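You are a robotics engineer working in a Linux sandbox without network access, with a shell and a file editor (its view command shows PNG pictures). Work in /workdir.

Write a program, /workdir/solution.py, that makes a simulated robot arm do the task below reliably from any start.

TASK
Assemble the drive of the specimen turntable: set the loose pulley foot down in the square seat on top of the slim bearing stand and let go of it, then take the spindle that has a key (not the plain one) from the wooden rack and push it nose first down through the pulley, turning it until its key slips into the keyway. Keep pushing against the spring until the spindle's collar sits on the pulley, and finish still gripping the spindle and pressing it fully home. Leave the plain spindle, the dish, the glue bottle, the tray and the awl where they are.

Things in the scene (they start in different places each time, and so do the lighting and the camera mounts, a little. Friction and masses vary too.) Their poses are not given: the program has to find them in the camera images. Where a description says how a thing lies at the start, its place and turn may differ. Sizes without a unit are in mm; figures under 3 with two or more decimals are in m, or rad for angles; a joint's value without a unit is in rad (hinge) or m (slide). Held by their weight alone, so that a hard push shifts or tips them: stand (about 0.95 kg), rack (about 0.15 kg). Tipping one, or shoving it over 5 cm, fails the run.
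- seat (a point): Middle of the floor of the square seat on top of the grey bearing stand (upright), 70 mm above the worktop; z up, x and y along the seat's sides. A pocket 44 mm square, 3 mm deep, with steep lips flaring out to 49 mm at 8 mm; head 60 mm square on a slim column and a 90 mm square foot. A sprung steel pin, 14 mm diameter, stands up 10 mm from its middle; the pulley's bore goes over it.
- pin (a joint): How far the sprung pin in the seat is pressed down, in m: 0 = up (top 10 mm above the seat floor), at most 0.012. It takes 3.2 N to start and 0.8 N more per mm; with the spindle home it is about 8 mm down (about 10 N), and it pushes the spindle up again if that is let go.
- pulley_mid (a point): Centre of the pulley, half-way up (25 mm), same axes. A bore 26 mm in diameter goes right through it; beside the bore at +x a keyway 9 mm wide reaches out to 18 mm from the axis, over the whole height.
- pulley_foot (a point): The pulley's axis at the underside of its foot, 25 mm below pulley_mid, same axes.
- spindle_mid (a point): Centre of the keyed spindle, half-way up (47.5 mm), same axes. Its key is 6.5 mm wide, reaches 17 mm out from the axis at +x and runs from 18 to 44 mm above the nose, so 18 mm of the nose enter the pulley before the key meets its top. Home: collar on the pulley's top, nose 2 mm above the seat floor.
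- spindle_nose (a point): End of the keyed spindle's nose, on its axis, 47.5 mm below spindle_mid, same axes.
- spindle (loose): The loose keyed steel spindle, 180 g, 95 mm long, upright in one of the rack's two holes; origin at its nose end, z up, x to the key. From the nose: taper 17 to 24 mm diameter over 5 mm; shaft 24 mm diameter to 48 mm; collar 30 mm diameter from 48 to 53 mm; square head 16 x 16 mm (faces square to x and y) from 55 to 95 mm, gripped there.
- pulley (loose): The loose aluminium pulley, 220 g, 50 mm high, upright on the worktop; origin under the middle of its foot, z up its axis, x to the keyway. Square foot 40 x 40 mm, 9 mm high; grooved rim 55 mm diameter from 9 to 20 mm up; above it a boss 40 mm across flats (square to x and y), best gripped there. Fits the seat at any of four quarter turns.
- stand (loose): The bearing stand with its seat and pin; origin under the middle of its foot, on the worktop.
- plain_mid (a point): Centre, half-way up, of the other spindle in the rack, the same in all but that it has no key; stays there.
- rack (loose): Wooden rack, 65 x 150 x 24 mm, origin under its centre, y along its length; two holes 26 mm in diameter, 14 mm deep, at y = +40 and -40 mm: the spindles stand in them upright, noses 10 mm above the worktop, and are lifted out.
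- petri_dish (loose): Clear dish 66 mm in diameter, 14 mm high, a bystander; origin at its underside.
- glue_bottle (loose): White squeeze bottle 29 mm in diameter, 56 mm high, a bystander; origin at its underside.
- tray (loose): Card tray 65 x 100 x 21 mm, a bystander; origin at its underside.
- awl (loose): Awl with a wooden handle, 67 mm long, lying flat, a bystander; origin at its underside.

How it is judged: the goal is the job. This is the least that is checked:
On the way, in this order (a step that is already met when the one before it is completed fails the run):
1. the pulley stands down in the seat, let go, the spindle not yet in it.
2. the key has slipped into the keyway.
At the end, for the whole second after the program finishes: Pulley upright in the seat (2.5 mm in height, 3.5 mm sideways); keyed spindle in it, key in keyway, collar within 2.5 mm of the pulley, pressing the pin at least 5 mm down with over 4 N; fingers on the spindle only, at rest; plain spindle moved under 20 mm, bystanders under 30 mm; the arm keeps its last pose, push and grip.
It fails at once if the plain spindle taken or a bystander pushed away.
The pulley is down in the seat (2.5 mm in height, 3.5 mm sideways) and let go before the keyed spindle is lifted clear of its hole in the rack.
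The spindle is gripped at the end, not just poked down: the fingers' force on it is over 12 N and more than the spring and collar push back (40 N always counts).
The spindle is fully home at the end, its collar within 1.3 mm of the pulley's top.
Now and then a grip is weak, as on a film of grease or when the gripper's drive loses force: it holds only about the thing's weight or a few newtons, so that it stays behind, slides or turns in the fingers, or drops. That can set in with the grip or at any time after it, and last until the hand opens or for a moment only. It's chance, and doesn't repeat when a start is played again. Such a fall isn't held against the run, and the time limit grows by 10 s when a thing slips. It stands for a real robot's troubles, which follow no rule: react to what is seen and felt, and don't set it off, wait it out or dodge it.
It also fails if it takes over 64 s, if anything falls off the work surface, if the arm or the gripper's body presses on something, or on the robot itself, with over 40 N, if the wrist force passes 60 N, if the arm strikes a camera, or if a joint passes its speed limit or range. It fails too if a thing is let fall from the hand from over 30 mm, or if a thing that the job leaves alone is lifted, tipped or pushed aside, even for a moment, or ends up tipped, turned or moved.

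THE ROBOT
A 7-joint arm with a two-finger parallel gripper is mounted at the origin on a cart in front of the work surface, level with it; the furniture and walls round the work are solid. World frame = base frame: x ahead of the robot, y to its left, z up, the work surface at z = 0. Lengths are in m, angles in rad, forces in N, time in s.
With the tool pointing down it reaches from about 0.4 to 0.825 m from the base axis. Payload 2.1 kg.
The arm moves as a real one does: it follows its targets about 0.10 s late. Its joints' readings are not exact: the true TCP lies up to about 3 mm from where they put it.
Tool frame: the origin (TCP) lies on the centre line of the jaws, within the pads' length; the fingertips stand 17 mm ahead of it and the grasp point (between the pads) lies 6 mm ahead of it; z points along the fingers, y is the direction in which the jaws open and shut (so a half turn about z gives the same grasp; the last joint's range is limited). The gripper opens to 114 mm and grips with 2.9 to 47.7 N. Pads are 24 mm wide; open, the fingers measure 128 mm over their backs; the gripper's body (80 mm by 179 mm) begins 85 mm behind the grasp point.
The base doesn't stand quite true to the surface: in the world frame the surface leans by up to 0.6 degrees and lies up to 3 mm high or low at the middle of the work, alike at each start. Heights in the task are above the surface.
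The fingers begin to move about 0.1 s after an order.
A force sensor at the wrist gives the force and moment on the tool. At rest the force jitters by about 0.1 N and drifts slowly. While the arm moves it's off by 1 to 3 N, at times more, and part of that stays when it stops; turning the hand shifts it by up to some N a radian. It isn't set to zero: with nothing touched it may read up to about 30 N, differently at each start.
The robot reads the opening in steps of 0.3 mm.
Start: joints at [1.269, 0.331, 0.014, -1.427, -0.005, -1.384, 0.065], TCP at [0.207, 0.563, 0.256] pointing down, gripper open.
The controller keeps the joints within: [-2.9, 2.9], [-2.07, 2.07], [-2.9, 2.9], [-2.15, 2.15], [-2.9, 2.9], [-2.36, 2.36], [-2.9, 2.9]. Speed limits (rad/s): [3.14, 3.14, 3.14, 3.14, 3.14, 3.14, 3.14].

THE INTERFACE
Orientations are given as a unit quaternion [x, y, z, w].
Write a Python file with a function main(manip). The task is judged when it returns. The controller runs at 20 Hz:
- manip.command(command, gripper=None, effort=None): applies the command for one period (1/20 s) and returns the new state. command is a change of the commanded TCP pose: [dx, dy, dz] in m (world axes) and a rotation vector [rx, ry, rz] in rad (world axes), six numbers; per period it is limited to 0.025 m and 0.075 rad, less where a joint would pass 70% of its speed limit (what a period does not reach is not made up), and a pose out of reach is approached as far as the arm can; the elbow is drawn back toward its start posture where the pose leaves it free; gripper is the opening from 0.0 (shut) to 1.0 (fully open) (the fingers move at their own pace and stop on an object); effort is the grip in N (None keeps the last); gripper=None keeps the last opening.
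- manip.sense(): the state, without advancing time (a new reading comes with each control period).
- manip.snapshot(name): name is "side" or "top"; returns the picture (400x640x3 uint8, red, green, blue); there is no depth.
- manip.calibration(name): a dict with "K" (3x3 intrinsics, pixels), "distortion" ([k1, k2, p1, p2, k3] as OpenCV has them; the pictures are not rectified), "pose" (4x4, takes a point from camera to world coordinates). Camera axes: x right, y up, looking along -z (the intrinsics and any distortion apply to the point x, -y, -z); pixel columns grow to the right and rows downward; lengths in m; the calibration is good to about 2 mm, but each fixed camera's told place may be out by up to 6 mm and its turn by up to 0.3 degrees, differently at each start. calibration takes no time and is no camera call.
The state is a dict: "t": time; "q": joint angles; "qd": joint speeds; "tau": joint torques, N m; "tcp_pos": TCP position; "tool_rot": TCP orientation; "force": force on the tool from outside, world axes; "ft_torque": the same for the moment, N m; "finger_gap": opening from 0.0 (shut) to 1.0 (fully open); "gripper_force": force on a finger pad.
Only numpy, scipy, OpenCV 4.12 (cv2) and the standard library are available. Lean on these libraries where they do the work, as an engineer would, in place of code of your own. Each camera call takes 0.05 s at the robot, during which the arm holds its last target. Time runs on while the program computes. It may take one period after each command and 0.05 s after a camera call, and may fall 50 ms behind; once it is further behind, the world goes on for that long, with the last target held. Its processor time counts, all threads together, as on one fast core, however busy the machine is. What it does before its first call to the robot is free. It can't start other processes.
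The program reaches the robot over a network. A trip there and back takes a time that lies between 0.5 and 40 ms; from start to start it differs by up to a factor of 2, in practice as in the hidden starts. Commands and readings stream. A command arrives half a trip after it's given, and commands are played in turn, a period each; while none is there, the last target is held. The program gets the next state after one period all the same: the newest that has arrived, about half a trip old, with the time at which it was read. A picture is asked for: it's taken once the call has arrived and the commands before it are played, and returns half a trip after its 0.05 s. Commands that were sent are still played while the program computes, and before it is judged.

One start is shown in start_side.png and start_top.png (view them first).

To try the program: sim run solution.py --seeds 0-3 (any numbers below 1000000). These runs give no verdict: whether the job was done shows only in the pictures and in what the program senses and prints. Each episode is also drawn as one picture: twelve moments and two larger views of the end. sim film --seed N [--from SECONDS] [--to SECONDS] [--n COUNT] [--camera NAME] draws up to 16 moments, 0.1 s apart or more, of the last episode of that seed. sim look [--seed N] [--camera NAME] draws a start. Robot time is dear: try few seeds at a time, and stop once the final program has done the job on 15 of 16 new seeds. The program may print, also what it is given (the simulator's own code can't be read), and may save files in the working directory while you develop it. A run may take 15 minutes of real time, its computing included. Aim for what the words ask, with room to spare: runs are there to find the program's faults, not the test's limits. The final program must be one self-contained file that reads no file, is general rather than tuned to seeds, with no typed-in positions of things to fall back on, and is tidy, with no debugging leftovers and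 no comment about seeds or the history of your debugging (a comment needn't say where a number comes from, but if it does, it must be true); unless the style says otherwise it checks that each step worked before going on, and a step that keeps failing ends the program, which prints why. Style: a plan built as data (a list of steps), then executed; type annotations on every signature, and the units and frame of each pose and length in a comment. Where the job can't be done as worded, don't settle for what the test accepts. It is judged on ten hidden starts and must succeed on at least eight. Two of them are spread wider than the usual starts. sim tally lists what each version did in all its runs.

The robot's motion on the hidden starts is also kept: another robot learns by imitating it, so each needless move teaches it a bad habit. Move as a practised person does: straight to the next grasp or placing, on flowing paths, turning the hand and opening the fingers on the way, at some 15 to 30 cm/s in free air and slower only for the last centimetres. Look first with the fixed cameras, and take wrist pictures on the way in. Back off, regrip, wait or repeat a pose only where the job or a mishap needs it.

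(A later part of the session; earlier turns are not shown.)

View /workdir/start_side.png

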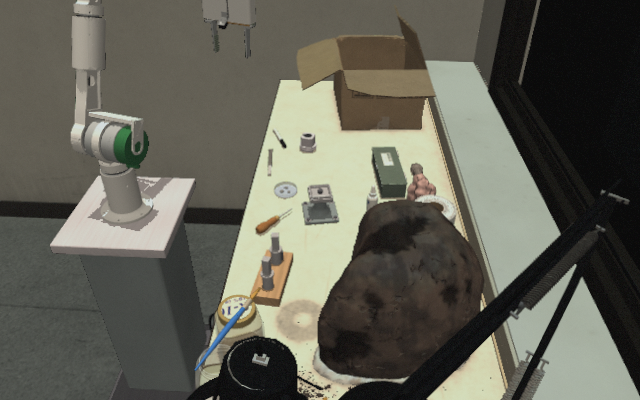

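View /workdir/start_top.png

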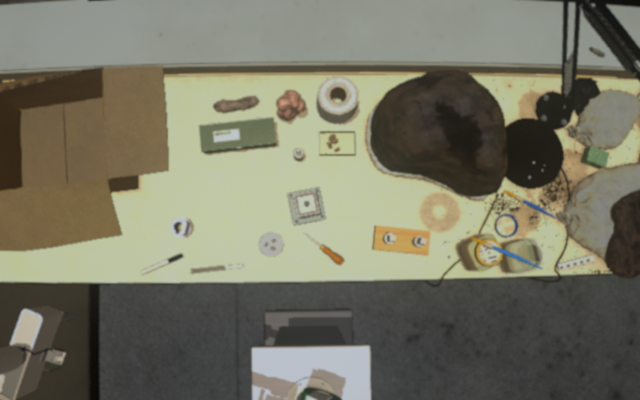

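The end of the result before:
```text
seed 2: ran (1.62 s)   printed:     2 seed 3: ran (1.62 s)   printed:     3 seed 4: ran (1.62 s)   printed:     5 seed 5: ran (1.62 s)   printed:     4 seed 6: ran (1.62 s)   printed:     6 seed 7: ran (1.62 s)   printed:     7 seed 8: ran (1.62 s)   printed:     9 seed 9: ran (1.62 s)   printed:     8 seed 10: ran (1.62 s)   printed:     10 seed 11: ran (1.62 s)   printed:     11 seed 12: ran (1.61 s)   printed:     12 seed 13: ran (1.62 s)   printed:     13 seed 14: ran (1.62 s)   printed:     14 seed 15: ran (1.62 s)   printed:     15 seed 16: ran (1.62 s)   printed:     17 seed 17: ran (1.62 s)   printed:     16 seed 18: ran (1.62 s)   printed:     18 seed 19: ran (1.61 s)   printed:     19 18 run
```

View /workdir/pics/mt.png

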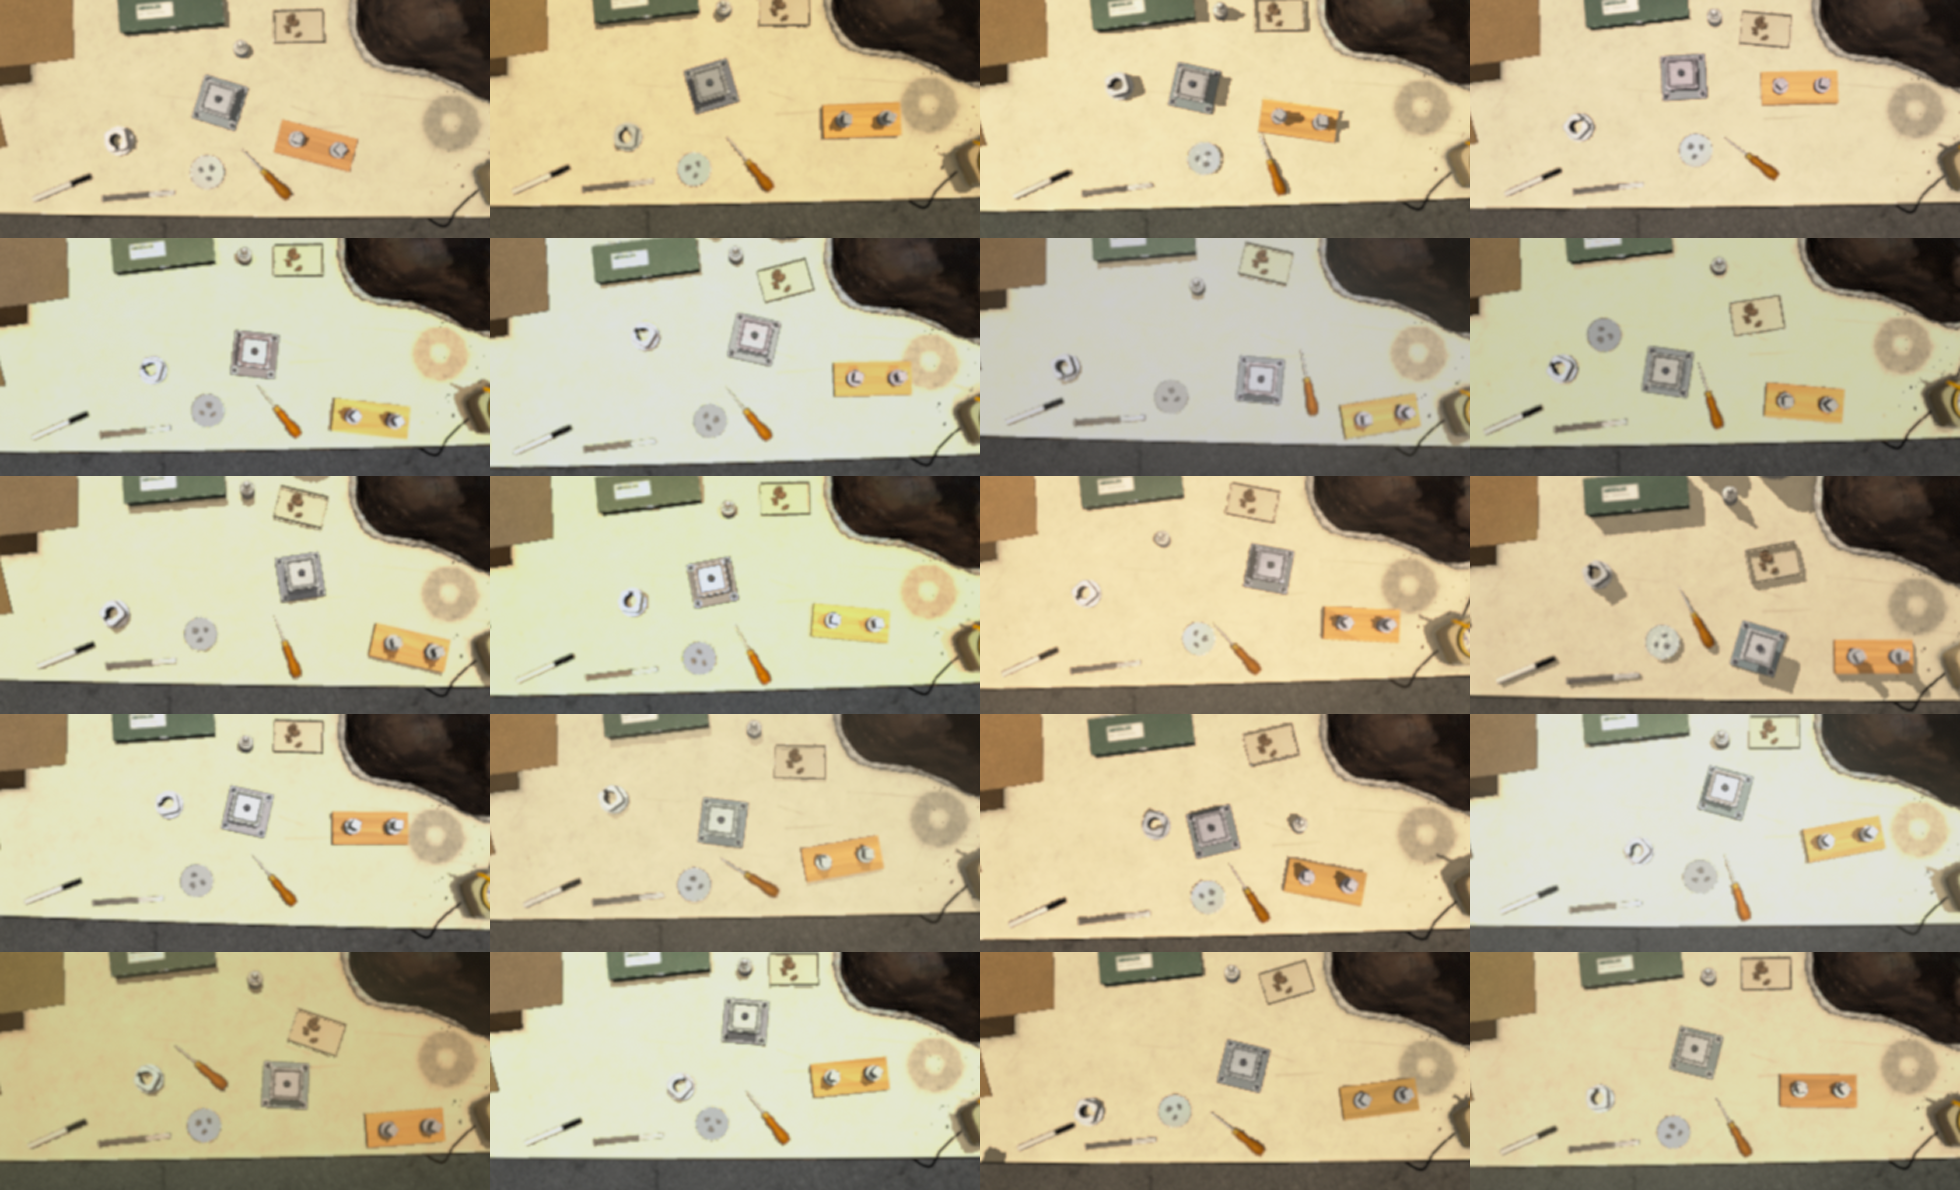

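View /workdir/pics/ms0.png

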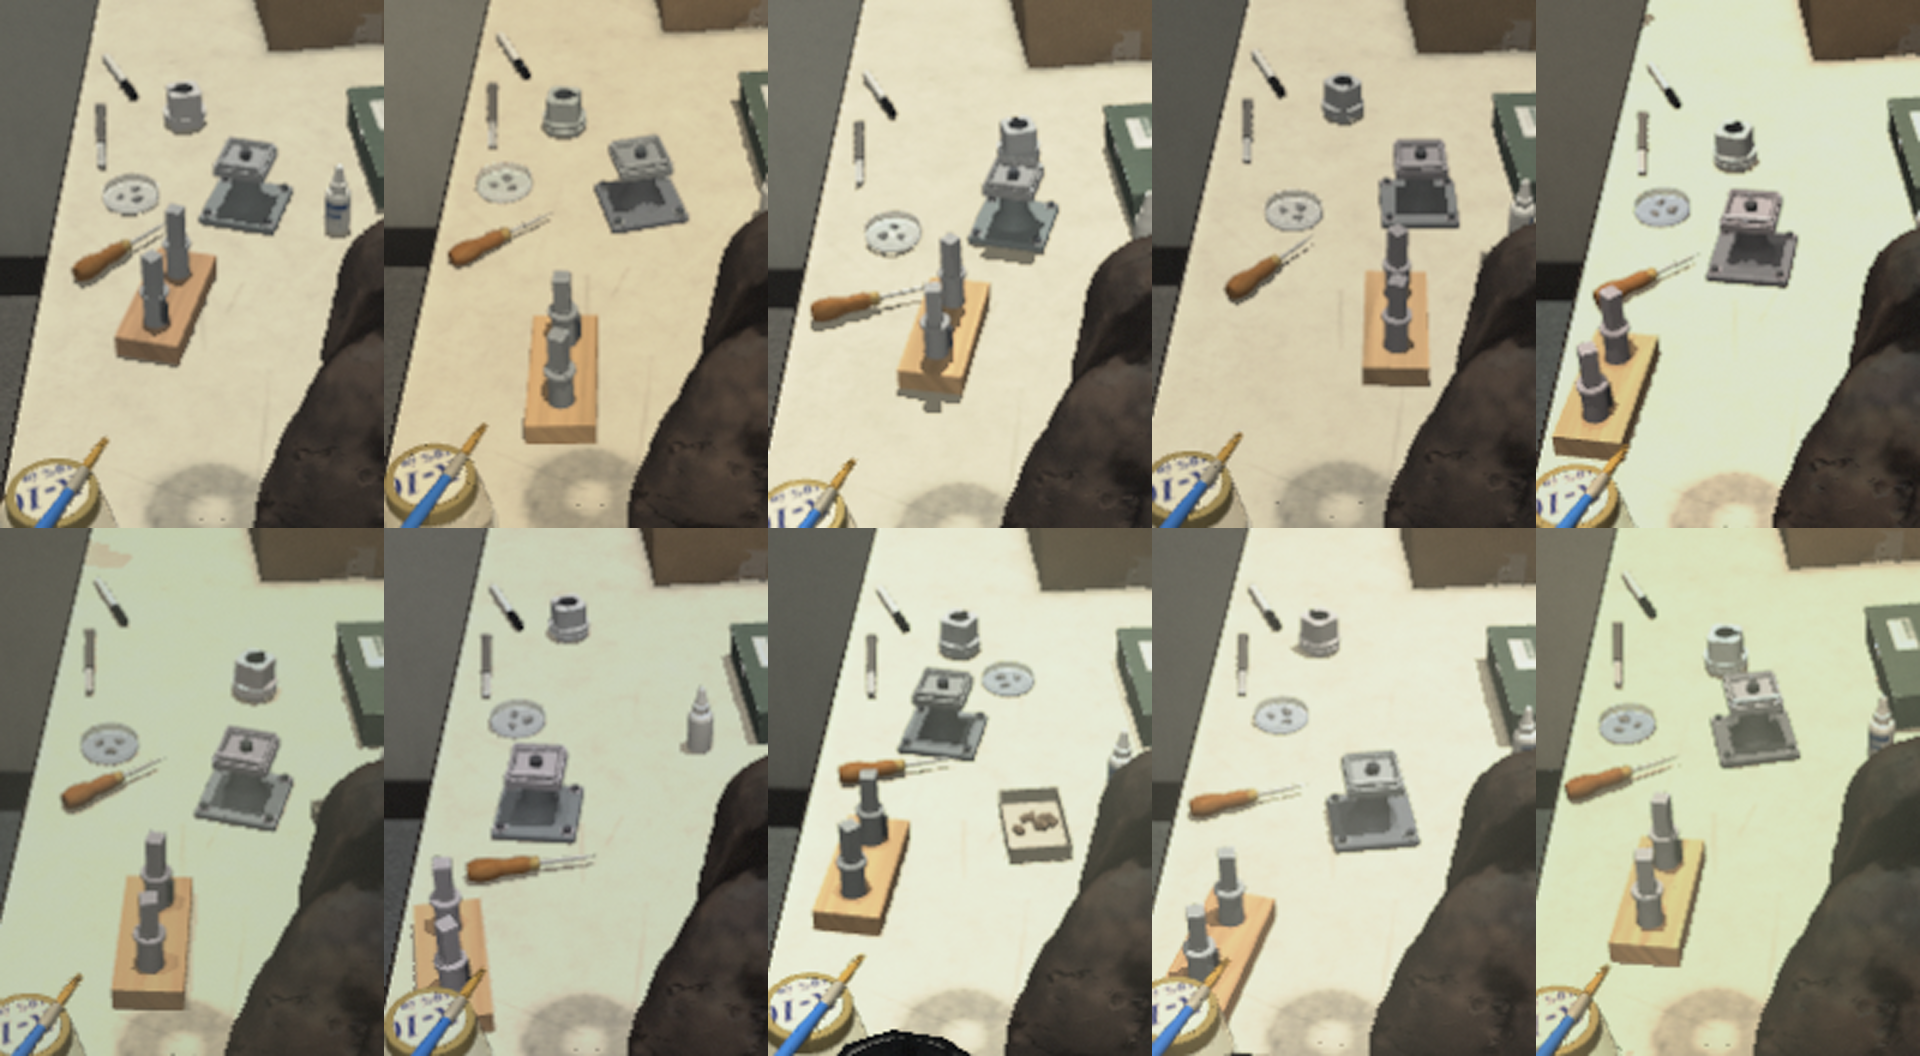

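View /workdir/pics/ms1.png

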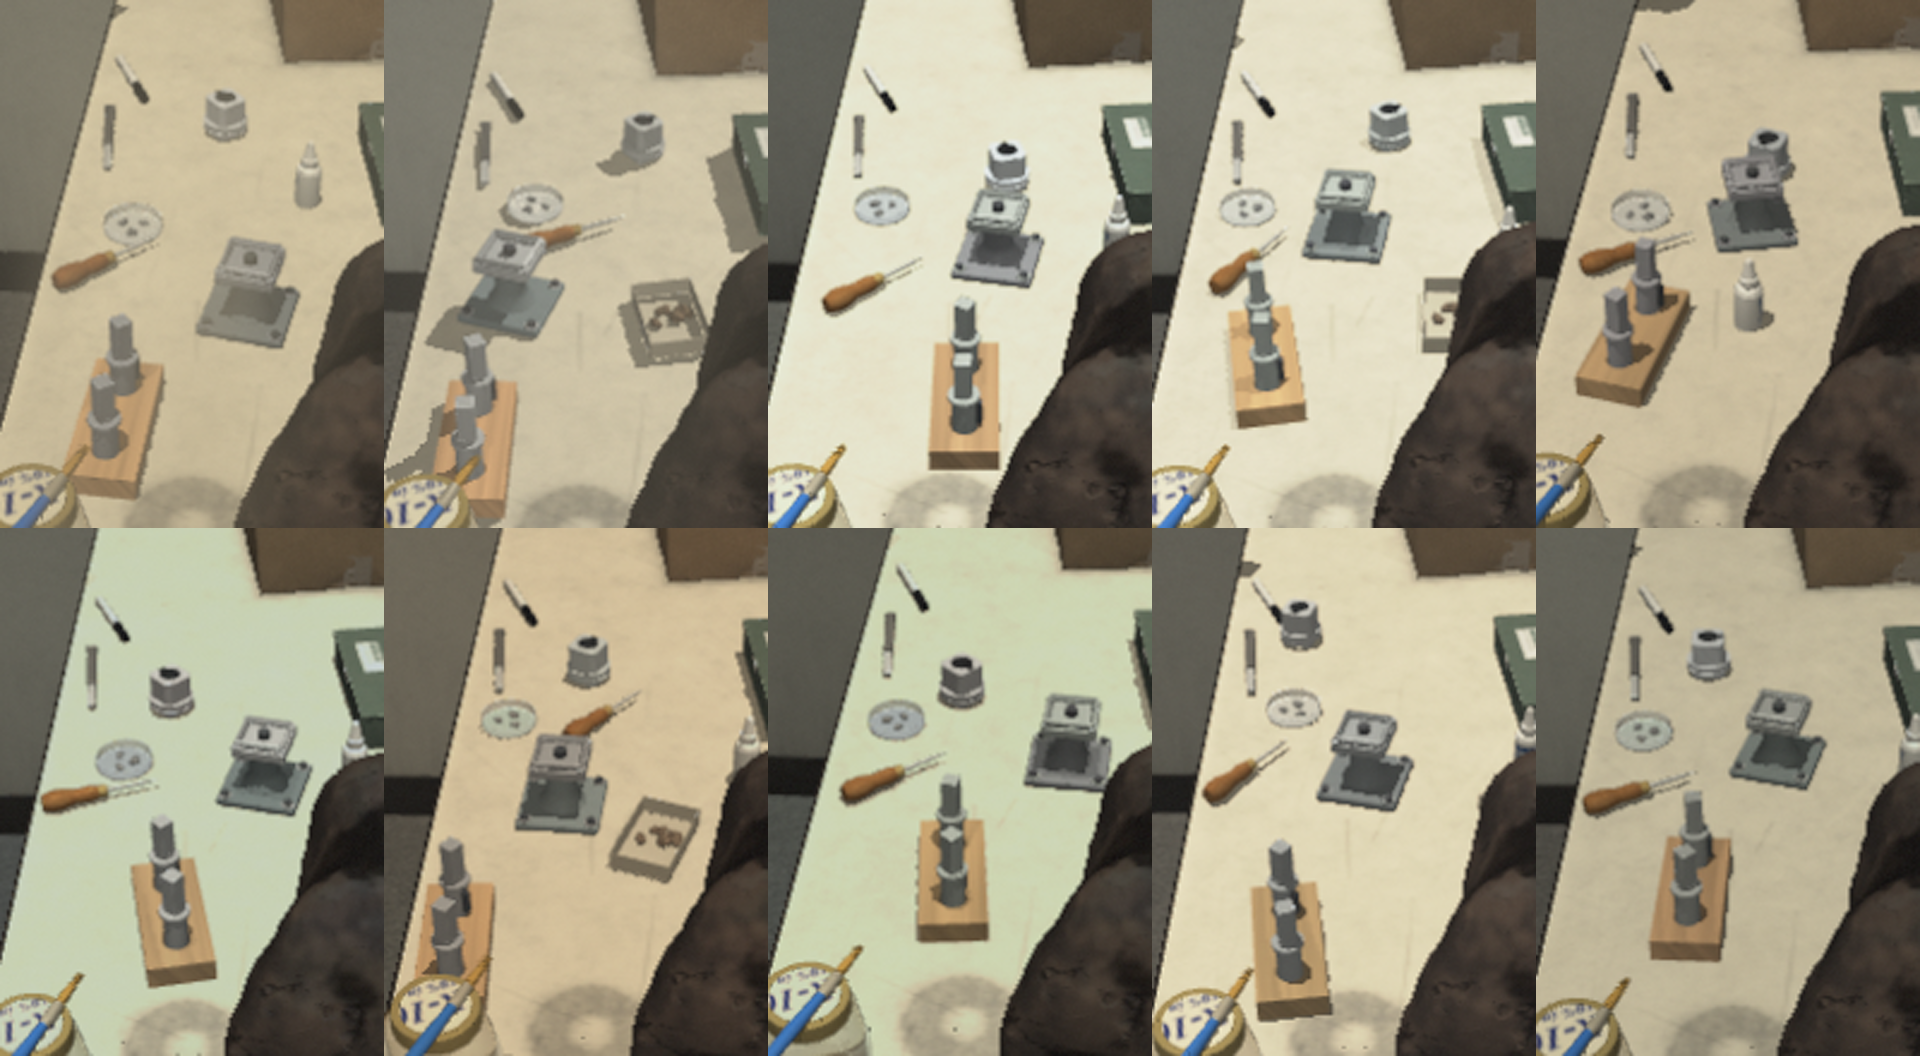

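```bash
cd /workdir; sw(){ mv data/g$1.pkl t; mv data/g$2.pkl data/g$1.pkl; mv t data/g$2.pkl; }; sw 4 5; sw 8 9; sw 16 17
cat > dev.py <<'E'
import pickle,cv2,numpy as np
def load(k): return pickle.load(open(f'data/g{k}.pkl','rb'))
def proj(cal,P):
    P=np.atleast_2d(P).astype(float);T=np.linalg.inv(cal['pose']);c=(P@T[:3,:3].T+T[:3,3])*[1,-1,-1]
    return cv2.projectPoints(c,np.zeros(3),np.zeros(3),cal['K'],cal['distortion'])[0][:,0]
def unproj(cal,uv,z):
    n=cv2.undistortPoints(np.array(uv,float).reshape(1,1,2),cal['K'],cal['distortion'])[0,0]
    d=cal['pose'][:3,:3]@[n[0],-n[1],-1];o=cal['pose'][:3,3];return o+d*(z-o[2])/d[2]
def crop(im,uv,w,h,s,interp=cv2.INTER_CUBIC):
    u,v=np.round(uv).astype(int);im=cv2.copyMakeBorder(im,60,60,60,60,cv2.BORDER_REPLICATE)
    return cv2.resize(im[v+60-h:v+60+h,u+60-w:u+60+w],None,fx=s,fy=s,interpolation=interp)
def grid(L,n):
    L=list(L)
    while len(L)%n: L.append(L[0]*0)
    return np.clip(np.vstack([np.hstack(L[i:i+n]) for i in range(0,len(L),n)])[...,::-1],0,255).astype(np.uint8)
E
cat > m2.py <<'E'
from dev import *
rack=[(316,146),(861,120),(1301,121),(1798,87),(872,378),(370,417),(1379,416),(1803,402),(849,622),(409,649),(1360,624),(1873,657),(370,828),(842,858),(1323,881),(1842,839),(849,1077),(404,1128),(1379,1098),(1817,1090)]
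pul=[(120,140),(627,137),(1118,85),(1579,127),(646,336),(152,370),(1067,367),(1563,369),(633,601),(116,613),(1086,593),(1597,573),(169,805),(613,798),(1155,823),(1638,851),(680,1087),(149,1079),(1089,1111),(1601,1098)]
f=lambda p:((p[0]%490)/1.4+130,(p[1]%238)/1.4+130)
A=[];B=[]
for k in range(20):
    d=load(k);t=np.mean(d['top'],0);s=np.mean(d['side'],0)
    r=unproj(d['top_cal'],f(rack[k]),.024);p=unproj(d['top_cal'],f(pul[k]),.03)
    print(k,r.round(3),p.round(3))
    A.append(crop(s,proj(d['side_cal'],r+[0,0,.03])[0],24,40,8)*1.3)
    B.append(np.hstack([crop(t,f(pul[k]),15,15,8),crop(s,proj(d['side_cal'],p)[0],15,15,8)]))
cv2.imwrite('pics/a0.png',grid(A[:10],5));cv2.imwrite('pics/a1.png',grid(A[10:],5));cv2.imwrite('pics/b.png',grid(B,4))
E
python m2.py
```

View /workdir/pics/a0.png

View /workdir/pics/a1.png

View /workdir/pics/b.png

```text
0 [ 0.462 -0.092  0.024] [0.472 0.284 0.03 ]
1 [ 0.473 -0.214  0.024] [0.449 0.234 0.03 ]
2 [ 0.489 -0.115  0.024] [0.57  0.242 0.03 ]
3 [ 0.553 -0.131  0.024] [0.48  0.298 0.03 ]
4 [ 0.469 -0.238  0.024] [0.564 0.192 0.03 ]
5 [ 0.381 -0.211  0.024] [0.48  0.211 0.03 ]
6 [ 0.381 -0.282  0.024] [0.462 0.33  0.03 ]
7 [ 0.402 -0.159  0.024] [0.471 0.298 0.03 ]
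8 [ 0.448 -0.198  0.024] [0.5  0.22 0.03]
9 [ 0.401 -0.272  0.024] [0.466 0.299 0.03 ]
10 [ 0.431 -0.251  0.024] [0.507 0.285 0.03 ]
11 [ 0.398 -0.27   0.024] [0.554 0.261 0.03 ]
12 [ 0.516 -0.22   0.024] [0.551 0.176 0.03 ]
13 [ 0.436 -0.164  0.024] [0.561 0.276 0.03 ]
14 [ 0.42  -0.147  0.024] [0.537 0.171 0.03 ]
15 [ 0.486 -0.203  0.024] [0.465 0.187 0.03 ]
16 [ 0.477 -0.191  0.024] [0.459 0.14  0.03 ]
17 [ 0.368 -0.264  0.024] [0.471 0.219 0.03 ]
18 [ 0.447 -0.253  0.024] [0.426 0.312 0.03 ]
19 [ 0.466 -0.165  0.024] [0.457 0.256 0.03 ]
```

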